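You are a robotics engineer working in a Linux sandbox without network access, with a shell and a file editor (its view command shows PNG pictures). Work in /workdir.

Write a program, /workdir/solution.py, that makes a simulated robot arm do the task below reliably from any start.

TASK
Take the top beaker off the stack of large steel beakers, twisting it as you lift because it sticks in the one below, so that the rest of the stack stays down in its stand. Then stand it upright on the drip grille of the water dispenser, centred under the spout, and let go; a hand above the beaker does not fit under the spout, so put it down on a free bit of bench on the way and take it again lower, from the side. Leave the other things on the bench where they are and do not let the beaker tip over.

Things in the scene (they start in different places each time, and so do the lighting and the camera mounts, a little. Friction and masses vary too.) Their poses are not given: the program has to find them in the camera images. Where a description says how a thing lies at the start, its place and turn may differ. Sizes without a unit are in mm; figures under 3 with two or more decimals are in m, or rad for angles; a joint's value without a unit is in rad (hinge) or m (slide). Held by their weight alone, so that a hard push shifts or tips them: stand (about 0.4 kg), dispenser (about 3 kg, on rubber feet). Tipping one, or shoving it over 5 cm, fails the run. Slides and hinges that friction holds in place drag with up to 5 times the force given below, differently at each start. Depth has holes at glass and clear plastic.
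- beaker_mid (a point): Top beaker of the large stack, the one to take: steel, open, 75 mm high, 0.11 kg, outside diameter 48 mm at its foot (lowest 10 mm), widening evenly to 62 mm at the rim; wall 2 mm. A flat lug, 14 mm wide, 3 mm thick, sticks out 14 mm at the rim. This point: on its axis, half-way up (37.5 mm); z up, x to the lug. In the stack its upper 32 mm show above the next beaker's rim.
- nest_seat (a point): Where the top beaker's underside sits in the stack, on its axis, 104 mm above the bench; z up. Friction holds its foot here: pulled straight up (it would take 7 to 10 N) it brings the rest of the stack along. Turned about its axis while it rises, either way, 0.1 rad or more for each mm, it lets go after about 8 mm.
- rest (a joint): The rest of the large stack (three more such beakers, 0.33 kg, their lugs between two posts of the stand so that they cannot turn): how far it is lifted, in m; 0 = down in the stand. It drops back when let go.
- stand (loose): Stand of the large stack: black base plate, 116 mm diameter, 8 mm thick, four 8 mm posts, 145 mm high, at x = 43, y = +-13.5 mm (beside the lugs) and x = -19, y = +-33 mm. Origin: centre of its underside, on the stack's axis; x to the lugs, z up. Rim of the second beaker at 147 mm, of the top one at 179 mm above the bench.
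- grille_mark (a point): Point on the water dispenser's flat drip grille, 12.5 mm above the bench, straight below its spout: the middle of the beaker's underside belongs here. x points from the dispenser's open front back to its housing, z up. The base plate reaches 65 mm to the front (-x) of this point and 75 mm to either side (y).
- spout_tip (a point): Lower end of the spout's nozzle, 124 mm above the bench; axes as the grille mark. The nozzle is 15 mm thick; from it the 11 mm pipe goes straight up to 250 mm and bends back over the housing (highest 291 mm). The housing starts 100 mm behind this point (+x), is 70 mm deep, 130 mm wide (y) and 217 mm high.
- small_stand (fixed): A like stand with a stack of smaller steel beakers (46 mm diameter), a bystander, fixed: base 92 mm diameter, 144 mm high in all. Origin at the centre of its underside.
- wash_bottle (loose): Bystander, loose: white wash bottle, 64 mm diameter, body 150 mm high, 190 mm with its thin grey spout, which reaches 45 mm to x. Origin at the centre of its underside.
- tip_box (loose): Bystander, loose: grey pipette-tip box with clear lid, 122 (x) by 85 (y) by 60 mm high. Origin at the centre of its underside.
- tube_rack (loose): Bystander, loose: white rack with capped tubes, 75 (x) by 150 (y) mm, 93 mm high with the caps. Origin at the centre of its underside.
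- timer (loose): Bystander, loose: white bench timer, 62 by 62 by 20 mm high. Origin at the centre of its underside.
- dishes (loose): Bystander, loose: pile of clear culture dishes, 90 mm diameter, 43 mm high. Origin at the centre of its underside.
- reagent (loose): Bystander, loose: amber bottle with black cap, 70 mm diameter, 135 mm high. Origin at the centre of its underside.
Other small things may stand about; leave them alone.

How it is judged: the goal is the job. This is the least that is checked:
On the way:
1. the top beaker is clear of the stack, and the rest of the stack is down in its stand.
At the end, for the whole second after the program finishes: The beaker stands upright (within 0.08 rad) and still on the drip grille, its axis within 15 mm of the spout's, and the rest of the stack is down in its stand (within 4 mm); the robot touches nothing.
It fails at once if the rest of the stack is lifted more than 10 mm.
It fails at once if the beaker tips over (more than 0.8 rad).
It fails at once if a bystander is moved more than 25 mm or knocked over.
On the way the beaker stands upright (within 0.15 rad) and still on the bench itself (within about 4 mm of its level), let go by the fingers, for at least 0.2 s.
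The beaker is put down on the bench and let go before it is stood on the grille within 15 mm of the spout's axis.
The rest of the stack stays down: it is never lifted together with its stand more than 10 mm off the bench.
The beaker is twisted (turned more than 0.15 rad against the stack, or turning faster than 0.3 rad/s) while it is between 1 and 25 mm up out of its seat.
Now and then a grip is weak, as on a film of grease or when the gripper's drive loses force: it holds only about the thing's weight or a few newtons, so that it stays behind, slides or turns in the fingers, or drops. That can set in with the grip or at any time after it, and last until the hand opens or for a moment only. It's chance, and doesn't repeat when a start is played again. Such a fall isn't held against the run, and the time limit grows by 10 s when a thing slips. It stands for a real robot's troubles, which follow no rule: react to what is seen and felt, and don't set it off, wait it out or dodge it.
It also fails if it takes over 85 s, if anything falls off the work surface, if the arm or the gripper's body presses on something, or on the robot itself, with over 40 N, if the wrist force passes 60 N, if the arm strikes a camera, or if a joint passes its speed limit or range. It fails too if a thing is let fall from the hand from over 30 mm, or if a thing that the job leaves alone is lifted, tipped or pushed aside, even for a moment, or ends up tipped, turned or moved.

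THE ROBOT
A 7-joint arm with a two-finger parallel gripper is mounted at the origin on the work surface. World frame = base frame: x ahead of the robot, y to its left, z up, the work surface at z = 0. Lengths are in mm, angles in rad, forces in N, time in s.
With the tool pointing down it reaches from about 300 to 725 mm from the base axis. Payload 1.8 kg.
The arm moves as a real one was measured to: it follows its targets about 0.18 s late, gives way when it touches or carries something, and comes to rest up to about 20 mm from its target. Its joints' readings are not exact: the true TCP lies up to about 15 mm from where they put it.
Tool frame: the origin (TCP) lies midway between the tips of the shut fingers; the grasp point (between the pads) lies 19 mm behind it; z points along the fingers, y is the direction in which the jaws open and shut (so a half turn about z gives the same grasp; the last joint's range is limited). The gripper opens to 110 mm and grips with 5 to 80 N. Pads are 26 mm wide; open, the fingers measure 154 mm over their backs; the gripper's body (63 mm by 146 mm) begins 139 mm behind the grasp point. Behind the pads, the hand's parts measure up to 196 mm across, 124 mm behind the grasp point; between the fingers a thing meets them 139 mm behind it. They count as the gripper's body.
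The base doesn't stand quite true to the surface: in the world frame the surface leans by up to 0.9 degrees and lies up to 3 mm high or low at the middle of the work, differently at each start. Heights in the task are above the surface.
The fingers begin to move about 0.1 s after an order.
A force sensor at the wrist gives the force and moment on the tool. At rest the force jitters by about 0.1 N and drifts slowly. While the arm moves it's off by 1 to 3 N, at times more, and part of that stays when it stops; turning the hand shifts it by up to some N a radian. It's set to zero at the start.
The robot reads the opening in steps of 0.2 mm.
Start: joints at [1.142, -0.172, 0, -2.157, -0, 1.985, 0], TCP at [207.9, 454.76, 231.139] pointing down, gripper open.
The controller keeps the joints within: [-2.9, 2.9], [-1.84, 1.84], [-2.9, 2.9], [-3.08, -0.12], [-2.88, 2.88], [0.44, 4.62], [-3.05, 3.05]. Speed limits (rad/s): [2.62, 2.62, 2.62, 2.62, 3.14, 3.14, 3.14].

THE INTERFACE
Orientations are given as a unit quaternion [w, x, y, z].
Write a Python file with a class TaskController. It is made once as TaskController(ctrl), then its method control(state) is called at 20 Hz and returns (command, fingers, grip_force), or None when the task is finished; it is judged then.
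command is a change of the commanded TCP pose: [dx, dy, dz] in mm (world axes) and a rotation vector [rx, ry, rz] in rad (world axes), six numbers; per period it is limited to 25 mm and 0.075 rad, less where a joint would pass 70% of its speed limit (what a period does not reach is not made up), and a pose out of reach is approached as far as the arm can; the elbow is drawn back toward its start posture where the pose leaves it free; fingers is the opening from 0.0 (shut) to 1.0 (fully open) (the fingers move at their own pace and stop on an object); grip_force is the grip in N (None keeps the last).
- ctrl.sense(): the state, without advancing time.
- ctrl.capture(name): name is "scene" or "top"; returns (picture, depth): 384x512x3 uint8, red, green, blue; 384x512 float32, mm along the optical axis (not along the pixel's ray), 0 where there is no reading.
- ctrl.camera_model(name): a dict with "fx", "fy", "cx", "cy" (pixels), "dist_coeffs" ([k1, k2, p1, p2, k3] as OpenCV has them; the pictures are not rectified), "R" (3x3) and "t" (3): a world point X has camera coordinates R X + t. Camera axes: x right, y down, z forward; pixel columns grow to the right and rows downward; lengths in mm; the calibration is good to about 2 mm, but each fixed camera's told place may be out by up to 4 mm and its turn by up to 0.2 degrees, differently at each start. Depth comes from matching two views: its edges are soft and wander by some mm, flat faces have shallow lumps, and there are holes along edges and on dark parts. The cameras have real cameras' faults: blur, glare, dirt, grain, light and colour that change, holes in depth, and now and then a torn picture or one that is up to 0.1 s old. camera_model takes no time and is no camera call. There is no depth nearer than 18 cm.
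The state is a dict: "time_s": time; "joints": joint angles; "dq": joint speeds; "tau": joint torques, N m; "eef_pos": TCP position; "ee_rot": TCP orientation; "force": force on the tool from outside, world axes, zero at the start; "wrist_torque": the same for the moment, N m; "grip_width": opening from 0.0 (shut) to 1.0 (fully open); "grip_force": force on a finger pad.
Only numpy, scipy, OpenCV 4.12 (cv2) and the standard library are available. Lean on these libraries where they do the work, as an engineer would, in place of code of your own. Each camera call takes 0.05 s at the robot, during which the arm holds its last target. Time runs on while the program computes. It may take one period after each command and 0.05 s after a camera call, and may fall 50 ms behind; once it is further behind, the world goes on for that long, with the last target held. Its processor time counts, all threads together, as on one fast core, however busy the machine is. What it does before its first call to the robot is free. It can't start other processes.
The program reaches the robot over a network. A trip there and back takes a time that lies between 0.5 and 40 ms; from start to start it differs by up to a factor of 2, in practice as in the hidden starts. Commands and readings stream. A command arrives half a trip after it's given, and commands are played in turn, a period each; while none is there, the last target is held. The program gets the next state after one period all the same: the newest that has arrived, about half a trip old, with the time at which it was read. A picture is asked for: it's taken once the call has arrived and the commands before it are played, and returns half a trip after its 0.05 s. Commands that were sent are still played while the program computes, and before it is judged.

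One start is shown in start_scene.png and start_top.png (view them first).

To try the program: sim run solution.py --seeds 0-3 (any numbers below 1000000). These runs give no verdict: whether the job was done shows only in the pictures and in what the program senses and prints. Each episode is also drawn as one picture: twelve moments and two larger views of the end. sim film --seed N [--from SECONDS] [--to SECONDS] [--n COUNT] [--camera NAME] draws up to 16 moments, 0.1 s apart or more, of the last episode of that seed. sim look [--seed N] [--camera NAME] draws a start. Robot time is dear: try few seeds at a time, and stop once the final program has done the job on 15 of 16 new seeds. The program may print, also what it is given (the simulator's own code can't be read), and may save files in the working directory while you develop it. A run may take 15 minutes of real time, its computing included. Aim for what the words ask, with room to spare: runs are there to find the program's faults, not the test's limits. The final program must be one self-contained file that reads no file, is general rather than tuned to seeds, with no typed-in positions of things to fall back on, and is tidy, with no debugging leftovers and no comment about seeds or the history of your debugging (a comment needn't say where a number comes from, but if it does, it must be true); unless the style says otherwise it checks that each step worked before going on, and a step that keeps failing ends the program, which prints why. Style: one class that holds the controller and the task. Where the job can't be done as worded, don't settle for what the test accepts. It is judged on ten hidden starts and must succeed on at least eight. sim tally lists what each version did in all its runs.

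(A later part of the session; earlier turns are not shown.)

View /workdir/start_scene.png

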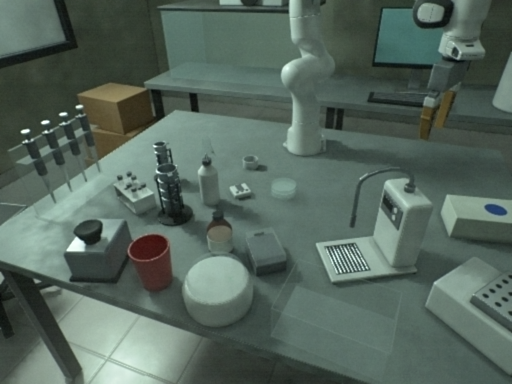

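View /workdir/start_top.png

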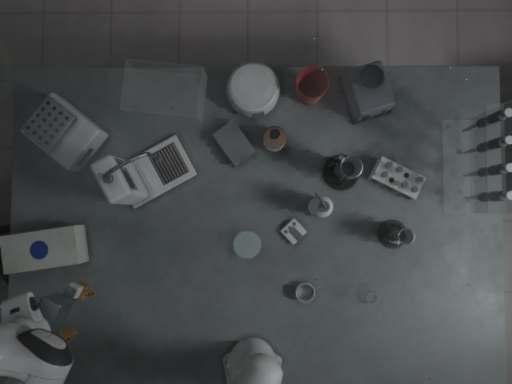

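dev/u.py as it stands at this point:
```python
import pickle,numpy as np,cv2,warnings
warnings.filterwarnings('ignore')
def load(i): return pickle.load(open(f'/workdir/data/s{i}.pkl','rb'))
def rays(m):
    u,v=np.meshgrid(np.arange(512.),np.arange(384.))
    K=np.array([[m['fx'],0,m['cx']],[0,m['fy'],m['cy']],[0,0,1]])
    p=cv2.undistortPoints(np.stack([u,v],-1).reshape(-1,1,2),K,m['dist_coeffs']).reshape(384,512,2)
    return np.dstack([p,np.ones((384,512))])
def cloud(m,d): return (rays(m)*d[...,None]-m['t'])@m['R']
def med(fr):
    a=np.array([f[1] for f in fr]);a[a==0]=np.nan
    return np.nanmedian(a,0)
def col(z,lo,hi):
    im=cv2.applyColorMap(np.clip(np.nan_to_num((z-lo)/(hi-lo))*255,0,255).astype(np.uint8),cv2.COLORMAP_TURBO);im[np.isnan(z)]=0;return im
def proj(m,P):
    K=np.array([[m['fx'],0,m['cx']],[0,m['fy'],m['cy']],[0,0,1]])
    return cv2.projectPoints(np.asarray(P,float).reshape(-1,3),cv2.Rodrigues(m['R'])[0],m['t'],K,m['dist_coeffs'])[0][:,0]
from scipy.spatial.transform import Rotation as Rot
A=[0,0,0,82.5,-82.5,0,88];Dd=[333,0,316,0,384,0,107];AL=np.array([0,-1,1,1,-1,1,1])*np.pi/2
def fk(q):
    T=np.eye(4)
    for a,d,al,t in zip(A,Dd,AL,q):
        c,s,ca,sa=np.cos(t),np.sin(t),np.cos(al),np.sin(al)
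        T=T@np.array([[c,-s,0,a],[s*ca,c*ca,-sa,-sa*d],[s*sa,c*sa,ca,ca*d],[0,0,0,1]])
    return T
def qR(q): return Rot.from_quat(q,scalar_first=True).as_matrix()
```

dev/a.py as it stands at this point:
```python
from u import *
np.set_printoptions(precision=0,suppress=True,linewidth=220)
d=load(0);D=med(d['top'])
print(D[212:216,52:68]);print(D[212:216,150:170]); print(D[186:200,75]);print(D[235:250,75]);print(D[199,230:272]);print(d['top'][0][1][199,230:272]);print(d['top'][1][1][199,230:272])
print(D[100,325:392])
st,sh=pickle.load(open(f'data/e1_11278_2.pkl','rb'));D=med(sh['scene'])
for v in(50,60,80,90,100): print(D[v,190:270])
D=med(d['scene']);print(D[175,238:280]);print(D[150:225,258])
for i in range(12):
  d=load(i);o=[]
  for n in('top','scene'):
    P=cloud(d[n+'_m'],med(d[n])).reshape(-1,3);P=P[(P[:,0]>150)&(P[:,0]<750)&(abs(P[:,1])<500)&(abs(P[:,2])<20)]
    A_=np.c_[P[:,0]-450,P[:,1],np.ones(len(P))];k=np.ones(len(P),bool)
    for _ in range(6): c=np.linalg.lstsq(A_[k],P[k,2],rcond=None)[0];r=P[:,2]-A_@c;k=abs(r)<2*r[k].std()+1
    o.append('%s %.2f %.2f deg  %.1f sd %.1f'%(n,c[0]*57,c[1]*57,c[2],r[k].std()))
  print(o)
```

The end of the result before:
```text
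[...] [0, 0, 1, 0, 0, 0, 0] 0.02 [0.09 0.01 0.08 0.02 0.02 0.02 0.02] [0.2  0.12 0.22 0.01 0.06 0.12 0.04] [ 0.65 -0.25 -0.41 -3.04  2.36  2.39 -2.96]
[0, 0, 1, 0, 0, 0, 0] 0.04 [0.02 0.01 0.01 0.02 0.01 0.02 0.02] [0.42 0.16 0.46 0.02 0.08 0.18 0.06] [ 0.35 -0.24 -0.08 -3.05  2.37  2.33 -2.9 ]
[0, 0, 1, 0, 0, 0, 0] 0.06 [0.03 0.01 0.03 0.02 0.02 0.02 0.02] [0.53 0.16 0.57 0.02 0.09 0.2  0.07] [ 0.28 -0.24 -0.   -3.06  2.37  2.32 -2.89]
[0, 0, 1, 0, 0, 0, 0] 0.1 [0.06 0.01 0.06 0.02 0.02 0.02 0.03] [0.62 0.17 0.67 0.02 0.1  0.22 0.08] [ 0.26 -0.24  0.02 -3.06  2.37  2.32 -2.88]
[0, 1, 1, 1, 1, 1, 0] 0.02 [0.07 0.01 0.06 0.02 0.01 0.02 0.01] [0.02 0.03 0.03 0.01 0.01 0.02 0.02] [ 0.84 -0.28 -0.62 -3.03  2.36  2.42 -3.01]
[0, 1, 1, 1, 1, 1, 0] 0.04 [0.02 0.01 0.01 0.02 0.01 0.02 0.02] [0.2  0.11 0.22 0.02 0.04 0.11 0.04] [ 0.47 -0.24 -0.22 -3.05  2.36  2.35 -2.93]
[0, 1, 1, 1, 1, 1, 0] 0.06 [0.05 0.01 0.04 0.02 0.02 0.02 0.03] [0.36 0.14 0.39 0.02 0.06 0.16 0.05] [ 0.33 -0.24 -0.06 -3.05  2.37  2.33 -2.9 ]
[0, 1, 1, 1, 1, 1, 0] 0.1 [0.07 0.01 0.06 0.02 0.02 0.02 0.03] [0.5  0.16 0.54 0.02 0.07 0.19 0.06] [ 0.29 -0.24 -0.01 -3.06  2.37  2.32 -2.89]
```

```bash
cd /workdir; cat > dev/vis.py <<'E'
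import cv2
import numpy as np
from scipy import ndimage
from scipy.spatial import ConvexHull
from scipy.spatial.transform import Rotation

CAMERAS = ("top", "scene")
UP = np.array([0.0, 0.0, 1.0])
DEPTH_BLUR = 1.3

class V:
    @staticmethod
    def _yaw(angle):
        return Rotation.from_rotvec(UP * angle).as_matrix()

    @staticmethod
    def _solid(corners, cavity=None):
        corners = np.asarray(corners, float)
        faces = np.unique(ConvexHull(corners).equations.round(5), axis=0)
        return {"corners": corners, "faces": faces, "cavity": cavity}

    @classmethod
    def _box(cls, xs, ys, zs):
        return cls._solid([(x, y, z) for x in xs for y in ys for z in zs])

    @classmethod
    def _lathe(cls, profile, centre=(0, 0), sides=16, cavity=None):
        turn = np.arange(sides) * 2 * np.pi / sides
        ring = np.c_[np.cos(turn), np.sin(turn)] * 2 / (1 + np.cos(np.pi / sides))
        return cls._solid([(*(centre + r * xy), z) for r, z in profile for xy in ring], cavity)

    @classmethod
    def _beaker_shape(cls, z=0.0):
        inside = cls._lathe([(21.3, z + 2), (29.1, z + 76)])
        return [cls._lathe([(23.3, z), (31, z + 75)], cavity=inside),
                cls._box((30, 45), (-7, 7), (z + 72, z + 75))]

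    @classmethod
    def _stack_shape(cls, beakers):
        shape = [cls._lathe([(58, 0), (58, 8)])]
        shape += [cls._lathe([(4, 0), (4, 145)], post, 6) for post in ((43, 13.5), (43, -13.5), (-19, 33), (-19, -33))]
        lower = [cls._beaker_shape(8 + 32 * i) for i in range(beakers)]
        return shape + [part for beaker in lower for part in beaker]

    @classmethod
    def _dispenser_shape(cls, P=(10,6,0)):
        shape = [cls._box((-65, 175), (-75, 75), (0, 12)),
                 cls._solid([(x, y, z) for z, cut in ((12, 0), (210, 0), (217, 7)) for dx, dy in ((0, 8), (8, 0))
                             for x in (100 + cut + dx, 170 - cut - dx) for y in (-65 + cut + dy, 65 - cut - dy)]),
                 cls._lathe([(7.5, 124), (7.5, 148)], sides=8)]
        ball = 6.0 * np.vstack([np.eye(3), -np.eye(3)])
        pipe = cls._pipe()
        return shape + [cls._solid(np.vstack([a + ball, b + ball])) for a, b in zip(pipe, pipe[1:])]

    @staticmethod
    def _pipe():
        return np.array([(0, 0, 148), (0, 0, 250), (20, 0, 275), (68, 0, 286), (115, 0, 275), (135, 0, 250), (135, 0, 217)], float)

    @classmethod
    def _hand_shape(cls, opening, P=None):
        bx,bz,t0,t1,t2,w0,w1,m0,m1,mx = P if P is not None else (26,228,2,22,38,8,13,14,43,14)
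        shape = [cls._box((-bx, bx), (-73, 73), (-bz, -158))]
        for side in (-1, 1):
            y = lambda out: side * (opening / 2 + out)
            shape.append(cls._solid([(s * w, y(out), z) for s in (-1, 1) for w, back, z in ((w0, t0, 0), ((w0+w1)/2, t1, -60), (w1, t2, -123)) for out in (0, back)]))
            shape.append(cls._box((-mx, mx), (y(m0), y(m1)), (-158, -123)))
        return shape

    def _camera(self, model):
        lens = np.array([[model["fx"], 0, model["cx"]], [0, model["fy"], model["cy"]], [0, 0, 1]])
        pixels = np.dstack(np.meshgrid(np.arange(512.0), np.arange(384.0)))
        flat = cv2.undistortPoints(pixels.reshape(-1, 1, 2), lens, np.asarray(model["dist_coeffs"], float))
        rot = np.array(model["R"], float)
        rays = np.dstack([flat.reshape(384, 512, 2), np.ones((384, 512))]).astype(np.float32)
        return {"lens": lens, "dist": np.asarray(model["dist_coeffs"], float), "rays": rays, "rot": rot, "eye": -rot.T @ model["t"]}

    @staticmethod
    def _points(cam, depth):
        return (cam["rays"] * depth[..., None]) @ cam["rot"] + cam["eye"]

    @staticmethod
    def _project(cam, points):
        local = (points - cam["eye"]) @ cam["rot"].T
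        pixels = cv2.projectPoints(local.reshape(-1, 3), np.zeros(3), np.zeros(3), cam["lens"], cam["dist"])[0]
        return pixels.reshape(-1, 2), local[..., 2]

    @staticmethod
    def _median(frames):
        frames = np.sort(np.where(np.array(frames) > 0, frames, np.inf), axis=0)
        count = np.isfinite(frames).sum(axis=0)
        middle = np.take_along_axis(frames, np.stack([np.maximum(count - 1, 0) // 2, count // 2]), axis=0).mean(axis=0)
        return np.where(2 * count > len(frames), middle, np.nan)

    def _level(self, cam, depth):
        p = self._points(cam, depth)[::3, ::3].reshape(-1, 3)
        p = p[(p[:, 0] > 150) & (p[:, 0] < 750) & (abs(p[:, 1]) < 500) & (abs(p[:, 2]) < 30)]
        basis = np.c_[p[:, :2], np.ones(len(p))]
        plane = np.array([0, 0, np.median(p[:, 2])])
        for band in (12, 8, 5, 4, 4):
            near = abs(p[:, 2] - basis @ plane) < band
            plane = np.linalg.lstsq(basis[near], p[near, 2], rcond=None)[0]
        tilt = Rotation.from_rotvec([-plane[1], plane[0], 0]).as_matrix()
        cam["eye"] = tilt @ (cam["eye"] - UP * plane[2])
        cam["rot"] = cam["rot"] @ tilt.T
        return plane

    @staticmethod
    def _render(cam, rays, shape, pos, rot):
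        eye, turn = (cam["eye"] - pos) @ rot, cam["rot"] @ rot

        def span(solid):
            normals, gap = solid["faces"][:, :3], -(solid["faces"] @ np.r_[eye, 1])
            slopes = (normals @ turn.T / gap[:, None]).astype(np.float32)
            return (slopes[gap < 0] @ rays).min(axis=0), (slopes[gap > 0] @ rays).max(axis=0)

        nearest = np.zeros(rays.shape[1], np.float32)
        for solid in shape:
            enter, leave = span(solid)
            if solid["cavity"]:
                hollow_enter, hollow_leave = span(solid["cavity"])
                enter = np.where((hollow_enter >= enter) & (hollow_leave <= enter), hollow_leave, enter)
            np.maximum(nearest, enter * (enter >= leave), out=nearest)
        return nearest

    def _window(self, cam, depth, shape, pos, rot, others, fine):
        pixels, distance = self._project(cam, np.vstack([s["corners"] for s in shape]) @ rot.T + pos)
        u0, v0 = np.clip(pixels.min(axis=0) - 9, 0, (500, 372)).astype(int)
        u1, v1 = np.clip(pixels.max(axis=0) + 10, (u0 + 8, v0 + 8), (512, 384)).astype(int)
        grid = cv2.resize(cam["rays"][v0:v1, u0:u1], None, fx=fine, fy=fine)
        rays = np.ascontiguousarray(grid.reshape(-1, 3).T)
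        far = distance.max() + 50
        behind = np.maximum(-(cam["rot"][:, 2] @ rays) / cam["eye"][2], 1 / (far + 300)).astype(np.float32)
        for other in others:
            behind = np.maximum(behind, self._render(cam, rays, *other))

        def draw(pos, rot):
            own = self._render(cam, rays, shape, pos, rot)
            image = np.maximum(own, behind)
            image = cv2.resize((image if self.INV else 1/image).reshape(grid.shape[:2]), (u1 - u0, v1 - v0), interpolation=cv2.INTER_AREA)
            image = cv2.GaussianBlur(image, (0, 0), self.BL)
            return np.minimum(1/image if self.INV else image, far), (own > behind).reshape(grid.shape[:2])[::fine, ::fine]

        return np.minimum(depth[v0:v1, u0:u1], far), draw
    INV=True;BL=1.3

    def _fit(self, views, shape, pos, rot, spread, others=(), fine=2, stages=(4, 2.5, 1.5, 0.8, 0.8)):
        windows = [self._window(self.cams[name], depth, shape, pos, rot, others, fine) for name, depth in views.items()]
        spread = np.array(spread, float)
        free = np.flatnonzero(spread)
        steps = np.diag([2, 2, 2] + [2.5 / np.ptp(np.vstack([s["corners"] for s in shape])[:,:2], axis=0).max()*2] * 3)[free]
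        posed = lambda x: (pos + x[:3], Rotation.from_rotvec(x[3:]).as_matrix() @ rot)
        x = np.zeros(6)
        for slack in stages:
            slopes = [np.array([draw(*posed(x + h/2))[0] - draw(*posed(x - h/2))[0] for h in steps]) / steps.sum(axis=1)[:, None, None] for _, draw in windows]
            for _ in range(2):
                normal, pull, agree, total = np.diag(spread[free] ** -2), -x[free] * spread[free] ** -2, 0, 0
                self.dbg=[];self.cost=0
                for (seen, draw), slope in zip(windows, slopes):
                    drawn, covered = draw(*posed(x))
                    valid = np.isfinite(seen)
                    error = np.where(valid, seen - drawn, 0)
                    edge = np.hypot(*np.gradient(drawn))
                    sigma = slack * np.hypot(4.0, cv2.GaussianBlur(edge, (0, 0), 0.8))
                    weight = valid / (sigma ** 2 + error ** 2 / 2) / 20
                    jac = slope.reshape(len(free), -1)
                    normal = normal + (jac * weight.ravel()) @ jac.T
                    pull = pull + jac @ (weight * error).ravel()
                    agree += (covered & valid & (abs(error) < 2 * sigma)).sum()
                    total += (covered & valid & (error > -2 * sigma)).sum()
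                    self.dbg.append((seen,drawn,error/sigma));self.cost+=np.log1p((error/sigma)**2/2).sum()
                x[free] += np.linalg.solve(normal, pull)
        return (*posed(x), agree / max(total, 1))

    def _find_stack(self, views):
        p = self._points(self.cams["top"], views["top"])
        height = np.nan_to_num(p[..., 2], nan=140).astype(np.float32)
        scale = (self.cams["top"]["eye"][2] - 140) / self.cams["top"]["lens"][0, 0]
        radius = np.hypot(*np.mgrid[-12:13, -12:13]) * scale
        misfit = 0
        for mask, level in ((radius < 13, 107), (abs(radius - 27) < 3, 155)):
            misfit = misfit + cv2.filter2D(np.minimum(abs(height - level), 50), -1, (mask / mask.sum()).astype(np.float32))
        reach = np.hypot(p[..., 0], p[..., 1])
        misfit[~((reach > 250) & (reach < 800))] = np.inf
        v, u = np.unravel_index(misfit.argmin(), misfit.shape)
        mm=misfit.copy();mm[v-10:v+10,u-10:u+10]=np.inf;self.info=(misfit.min(),mm.min())
        shape, top = self._stack_shape(4), {"top": views["top"]}
        pos, rot, _ = self._fit(top, shape, p[v, u] * (1, 1, 0), np.eye(3), (10, 10, 0, 0, 0, 0), stages=(2, 1))
        rot = self._best_yaw(top, shape, pos)
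        return self._fit(top, shape, pos, rot, (10, 10, 0, 0, 0, 0.3), stages=(1.5, 0.8, 0.8))

    def _best_yaw(self, views, shape, pos):
        seen, draw = self._window(self.cams["top"], views["top"], shape, pos, np.eye(3), (), 2)
        turns = [self._yaw(a) for a in np.arange(24) * np.pi / 12]
        return min(turns, key=lambda rot: np.nansum(np.minimum(abs(seen - draw(pos, rot)[0]), 60)))

    def _find_dispenser(self, views):
        p = self._points(self.cams["top"], views["top"])
        lid = (abs(p[..., 2] - 214) < 14) & (np.hypot(p[..., 0], p[..., 1]) > 250)
        lid = cv2.morphologyEx(lid.astype(np.uint8), cv2.MORPH_OPEN, np.ones((4, 4), np.uint8))
        labels, _ = ndimage.label(cv2.dilate(lid, np.ones((11, 11), np.uint8)))
        labels *= lid
        top = p[labels == np.bincount(labels[labels > 0]).argmax()]
        centre, size, angle = cv2.minAreaRect(top[:, :2].astype(np.float32))
        yaw = np.radians(angle) + (np.pi / 2 if size[0] > size[1] else 0)
        offset = p[..., :2] - centre
        along, across = offset @ (np.cos(yaw), np.sin(yaw)), offset @ (-np.sin(yaw), np.cos(yaw))
        pipe = (abs(across) < 20) & (abs(along) > 55) & (abs(along) < 150) & (p[..., 2] > 130) & (p[..., 2] < 300)
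        rot = self._yaw(yaw + np.pi * (np.median(along[pipe]) > 0))
        pos = np.r_[centre, 0] - 135 * rot[:, 0]
        return self._fit({"top": views["top"]}, self._dispenser_shape(), pos, rot, (15, 15, 0, 0, 0, 0.1), fine=1, stages=(2.5, 1.5, 0.8))
E
cat > dev/tv.py <<'E'
from u import *
from vis import V
import time
np.set_printoptions(precision=1,suppress=True,linewidth=220)
def yaw(R): return round(np.degrees(np.arctan2(R[1,0],R[0,0])),1)
def pic(v,s=3):
    return [cv2.resize(np.hstack([col(a,np.nanmin(b)-10,b.max()),col(b,np.nanmin(b)-10,b.max()),col(c,-3,3)]),None,fx=s,fy=s,interpolation=0) for a,b,c in v.dbg]
def tile(ims,W=1900):
    out=np.zeros((3000,W,3),np.uint8);x=y=h=0
    for im in ims:
        if x+im.shape[1]>W: x=0;y+=h;h=0
        out[y:y+im.shape[0],x:x+im.shape[1]]=im;x+=im.shape[1]+4;h=max(h,im.shape[0]+4)
    return out[:y+h]
if __name__=='__main__':
  ims=[]
  for i in range(12):
    d=load(i);v=V();v.cams={n:v._camera(d[n+'_m']) for n in('top','scene')}
    t=time.process_time()
    views={n:v._median([f[1] for f in d[n]]) for n in v.cams}
    for n in views: v._level(v.cams[n],views[n])
    p,R,s=v._find_stack(views);c1=v.cost
    if i in(0,6): ims+=pic(v)
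    t1=time.process_time()
    p2,R2,s2=v._fit({'scene':views['scene']},v._stack_shape(4),p,R,(8,8,0,0,0,0))
    if i in(0,6): ims+=pic(v)
    dp,dR,ds=v._find_dispenser(views)
    if i in(0,6): ims+=pic(v,2)
    dp2,dR2,ds2=v._fit({'scene':views['scene']},v._dispenser_shape(),dp,dR,(8,8,0,0,0,.03),fine=1,stages=(2.5,1.5,.8))
    if i in(0,6): ims+=pic(v,2)
    print(i,np.array(v.info),p[:2],yaw(R),'%.2f %.2f'%(s,s2),(p2-p)[:2],'|',dp[:2],yaw(dR),'%.2f %.2f'%(ds,ds2),(dp2-dp)[:2],round(yaw(dR2)-yaw(dR),1),'%.2f %.2f'%(t1-t,time.process_time()-t1))
  cv2.imwrite('pics/a.png',tile(ims))
E
export OMP_NUM_THREADS=1 OPENBLAS_NUM_THREADS=1; python3 dev/tv.py
```

View /workdir/pics/a.png

```text
0 [17.3 43.4] [530.8 -28.8] 102.6 0.99 0.99 [-7.3 -2.7] | [523.1 326.7] 110.6 0.75 0.85 [-15.8  -7.3] -3.8 0.41 0.37
Traceback (most recent call last):
  File "/workdir/dev/tv.py", line 26, in <module>
    dp,dR,ds=v._find_dispenser(views)
             ~~~~~~~~~~~~~~~~~^^^^^^^
  File "/workdir/dev/vis.py", line 210, in _find_dispenser
    return self._fit({"top": views["top"]}, self._dispenser_shape(), pos, rot, (15, 15, 0, 0, 0, 0.1), fine=1, stages=(2.5, 1.5, 0.8))
           ~~~~~~~~~^^^^^^^^^^^^^^^^^^^^^^^^^^^^^^^^^^^^^^^^^^^^^^^^^^^^^^^^^^^^^^^^^^^^^^^^^^^^^^^^^^^^^^^^^^^^^^^^^^^^^^^^^^^^^^^^^^
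  File "/workdir/dev/vis.py", line 147, in _fit
    windows = [self._window(self.cams[name], depth, shape, pos, rot, others, fine) for name, depth in views.items()]
               ~~~~~~~~~~~~^^^^^^^^^^^^^^^^^^^^^^^^^^^^^^^^^^^^^^^^^^^^^^^^^^^^^^^
  File "/workdir/dev/vis.py", line 129, in _window
    grid = cv2.resize(cam["rays"][v0:v1, u0:u1], None, fx=fine, fy=fine)
cv2.error: OpenCV(4.12.0) /io/opencv/modules/imgproc/src/resize.cpp:4208: error: (-215:Assertion failed) !ssize.empty() in function 'resize'
```

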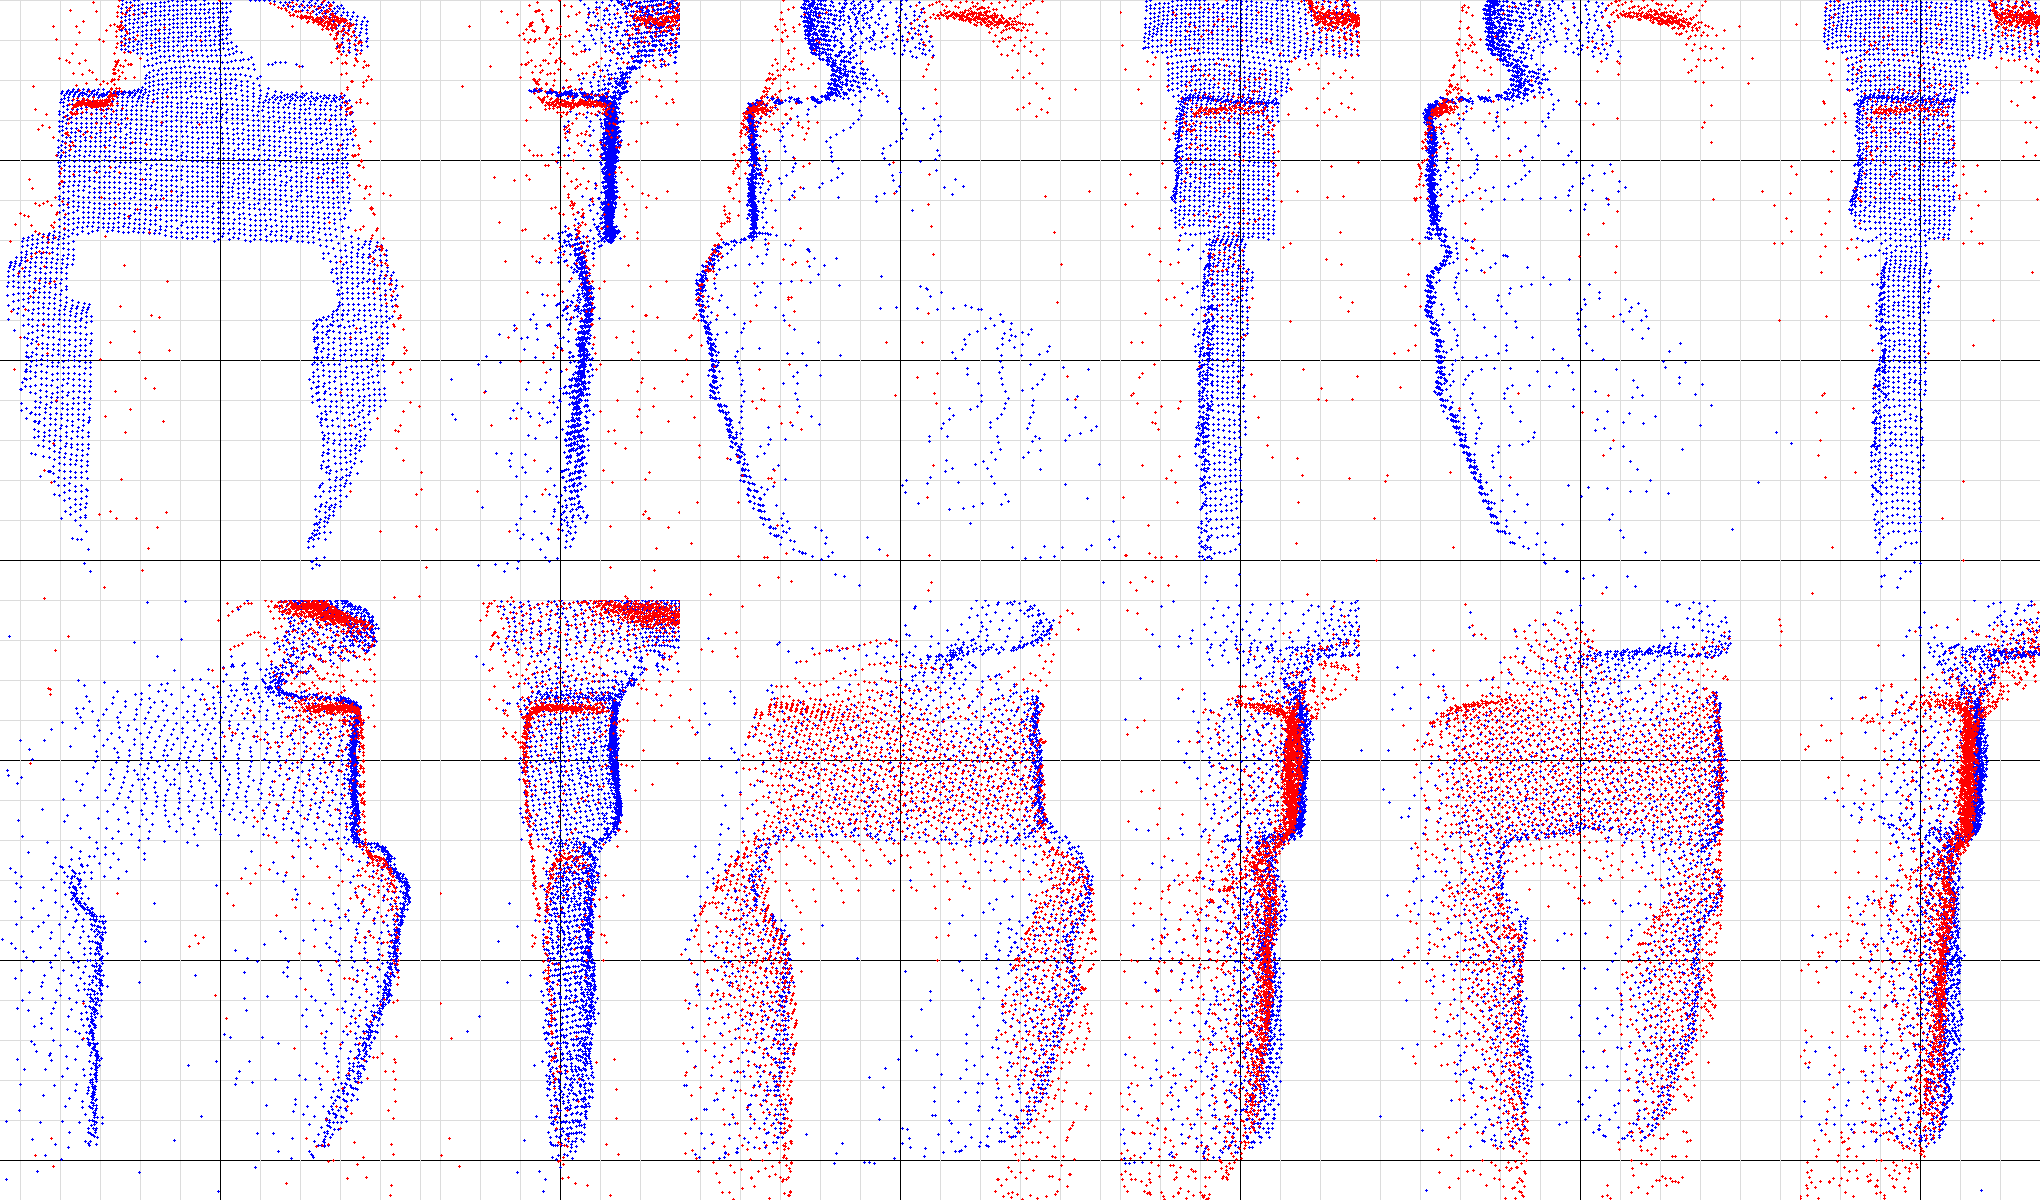

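```bash
cd /workdir; cat > dev/a.py <<'E'
from tv import *
ims=[]
for i in range(4):
    d=load(i);v=V();v.cams={n:v._camera(d[n+'_m']) for n in('top','scene')}
    views={n:v._median([f[1] for f in d[n]]) for n in v.cams}
    for n in views: v._level(v.cams[n],views[n])
    ims.append(col(v._points(v.cams['top'],views['top'])[...,2],180,260))
    if i==0:
      p,R,s=v._find_dispenser(views);ims+=pic(v)
      im=np.full((700,1400,3),255,np.uint8)
      for g in range(-100,800,20): cv2.line(im,(0,2*g),(1400,2*g),(220,220,220));cv2.line(im,(2*g,0),(2*g,700),(220,220,220))
      for n,c in(('scene',(255,0,0)),('top',(0,0,255))):
        P=(v._points(v.cams[n],views[n]).reshape(-1,3)-p)@R;P=P[(abs(P[:,1])<90)&(P[:,0]>-90)&(P[:,0]<220)&(P[:,2]>-10)]
        for x,y,z in P: cv2.circle(im,(int(200+2*x),int(640-2*z)),1,c,-1);cv2.circle(im,(int(900+2*x),int(320-2*y)),1,c,-1) if z>8 else 0
      ims.append(im)
cv2.imwrite('pics/a.png',tile(ims))
E
python3 dev/a.py
```

View /workdir/pics/a.png

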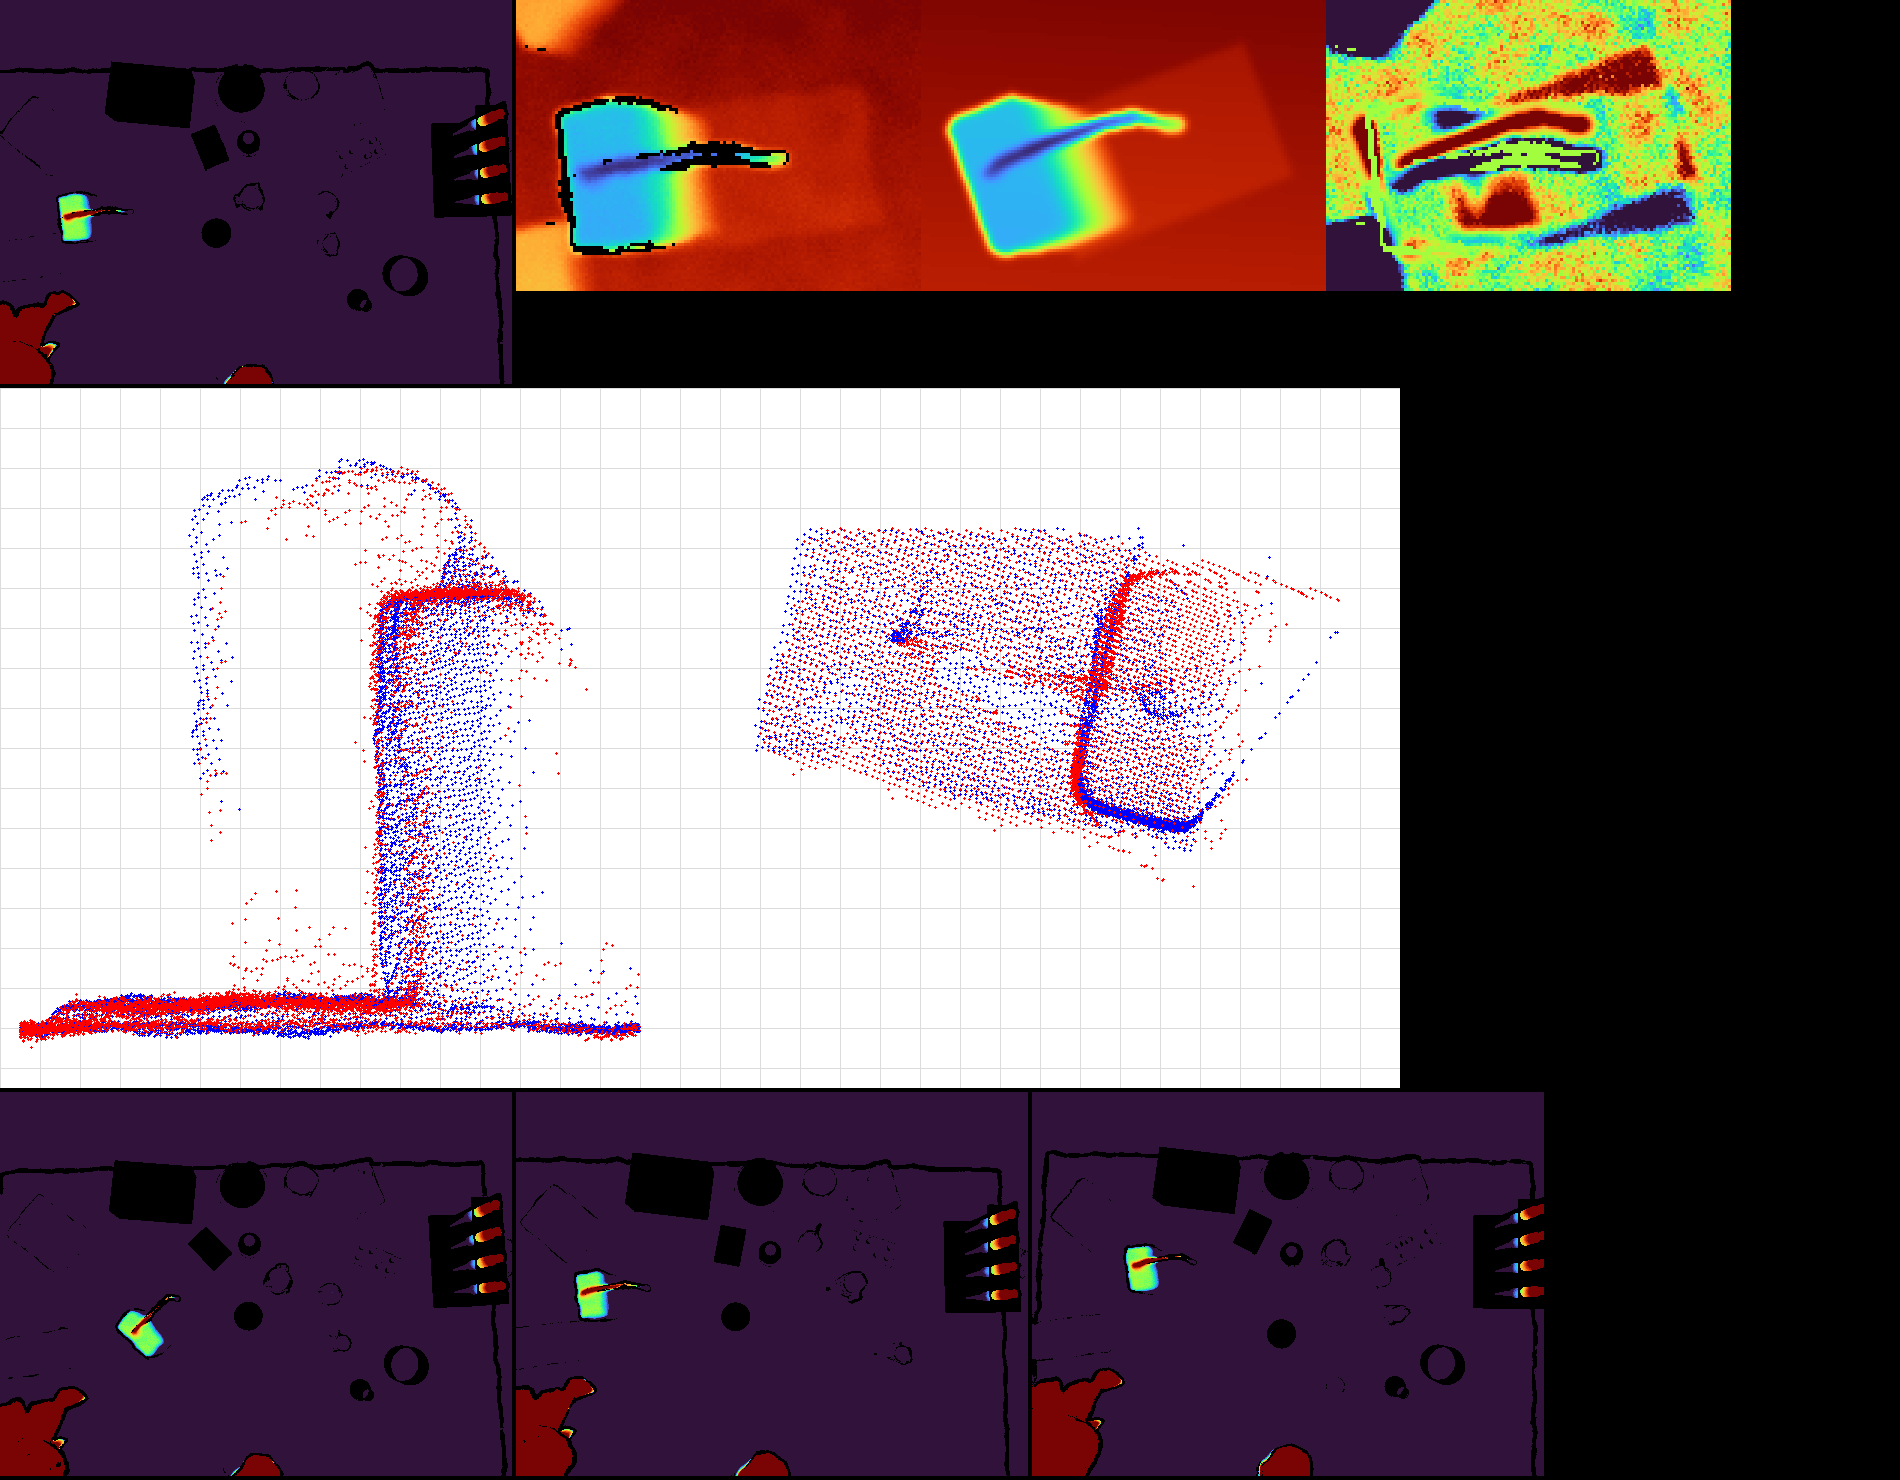

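```bash
cd /workdir; python3 - <<'E'
s=open('dev/vis.py').read()
a=s.index("        lid = (abs(p");b=s.index("        centre, size")
s=s[:a]+'''        lid = (p[..., 2] > 195) & (p[..., 2] < 295) & (np.hypot(p[..., 0], p[..., 1]) > 250)
        lid = cv2.morphologyEx(ndimage.binary_closing(lid, iterations=2).astype(np.uint8), cv2.MORPH_OPEN, cv2.getStructuringElement(cv2.MORPH_ELLIPSE, (13, 13)))
        labels, _ = ndimage.label(lid)
        top = p[(labels == np.bincount(labels[labels > 0]).argmax()) & (abs(p[..., 2] - 212) < 15)]
'''+s[b:]
open('dev/vis.py','w').write(s)
E
export OMP_NUM_THREADS=1 OPENBLAS_NUM_THREADS=1; python3 dev/tv.py
```

View /workdir/pics/a.png

```text
0 [17.3 43.4] [530.8 -28.8] 102.6 0.99 0.99 [-7.3 -2.7] | [490.8 317. ] 96.6 0.99 0.99 [-5.8 -2. ] 0.7 0.43 0.38
1 [15.1 42. ] [552.1 -94.3] -17.6 0.99 1.00 [ -2.9 -10.6] | [505.  196.8] 135.1 0.99 1.00 [-2.5 -6.6] 0.5 0.33 0.24
2 [14.5 41.1] [ 552.1 -270.1] -163.6 0.99 1.00 [-6.3  0.2] | [529.5 323.3] 100.3 0.99 0.99 [-6.7  2.1] 0.7 0.40 0.33
3 [12.6 42.2] [ 620.  -147.4] -114.9 1.00 1.00 [4.1 2.8] | [587.8 264. ] 102.0 1.00 0.99 [0.7 0. ] -0.2 0.45 0.29
4 [13.1 43.2] [681.3 -93.1] -116.4 1.00 0.99 [4.1 3. ] | [536.3 203.4] 100.0 1.00 1.00 [3.4 0.4] 0.7 0.35 0.25
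5 [12.6 41.6] [ 543.6 -393.2] -142.7 1.00 0.98 [ 6.7 -0.2] | [548.2 369.4] 108.4 0.98 1.00 [ 3.2 -2.1] 0.7 0.36 0.24
6 [13.6 42.6] [ 385.9 -433.5] 64.5 1.00 0.98 [5.8 0.9] | [544.3 192.7] 107.4 1.00 0.99 [3.3 0.9] -0.7 0.40 0.36
7 [12.  41.3] [ 674.8 -120.2] 121.5 1.00 1.00 [0.3 3.2] | [460.9 305.7] 107.0 0.99 0.99 [2.1 4.3] -0.4 0.46 0.24
8 [10.4 41.2] [ 442.3 -382.9] -54.1 1.00 1.00 [4.8 1.7] | [573.1 302.5] 130.1 0.99 1.00 [0.3 1. ] -1.0 0.40 0.25
9 [11.6 41.4] [ 468.2 -330.5] 130.4 1.00 0.76 [10.5 10.7] | [533.6 292.5] 128.1 0.98 1.00 [-9.8  1.3] 0.1 0.35 0.24
10 [15.7 43.9] [524.6   2.6] 149.4 1.00 1.00 [-1.8  0.9] | [607.2 288.2] 103.0 0.99 0.99 [-2.   3.2] 0.4 0.35 0.25
11 [12.4 40.2] [ 338.4 -307.9] -115.3 1.00 1.00 [ 3.6 -0.7] | [429.2 318.2] 108.0 0.82 0.98 [-13.6  -8.1] -7.5 0.56 0.24
```

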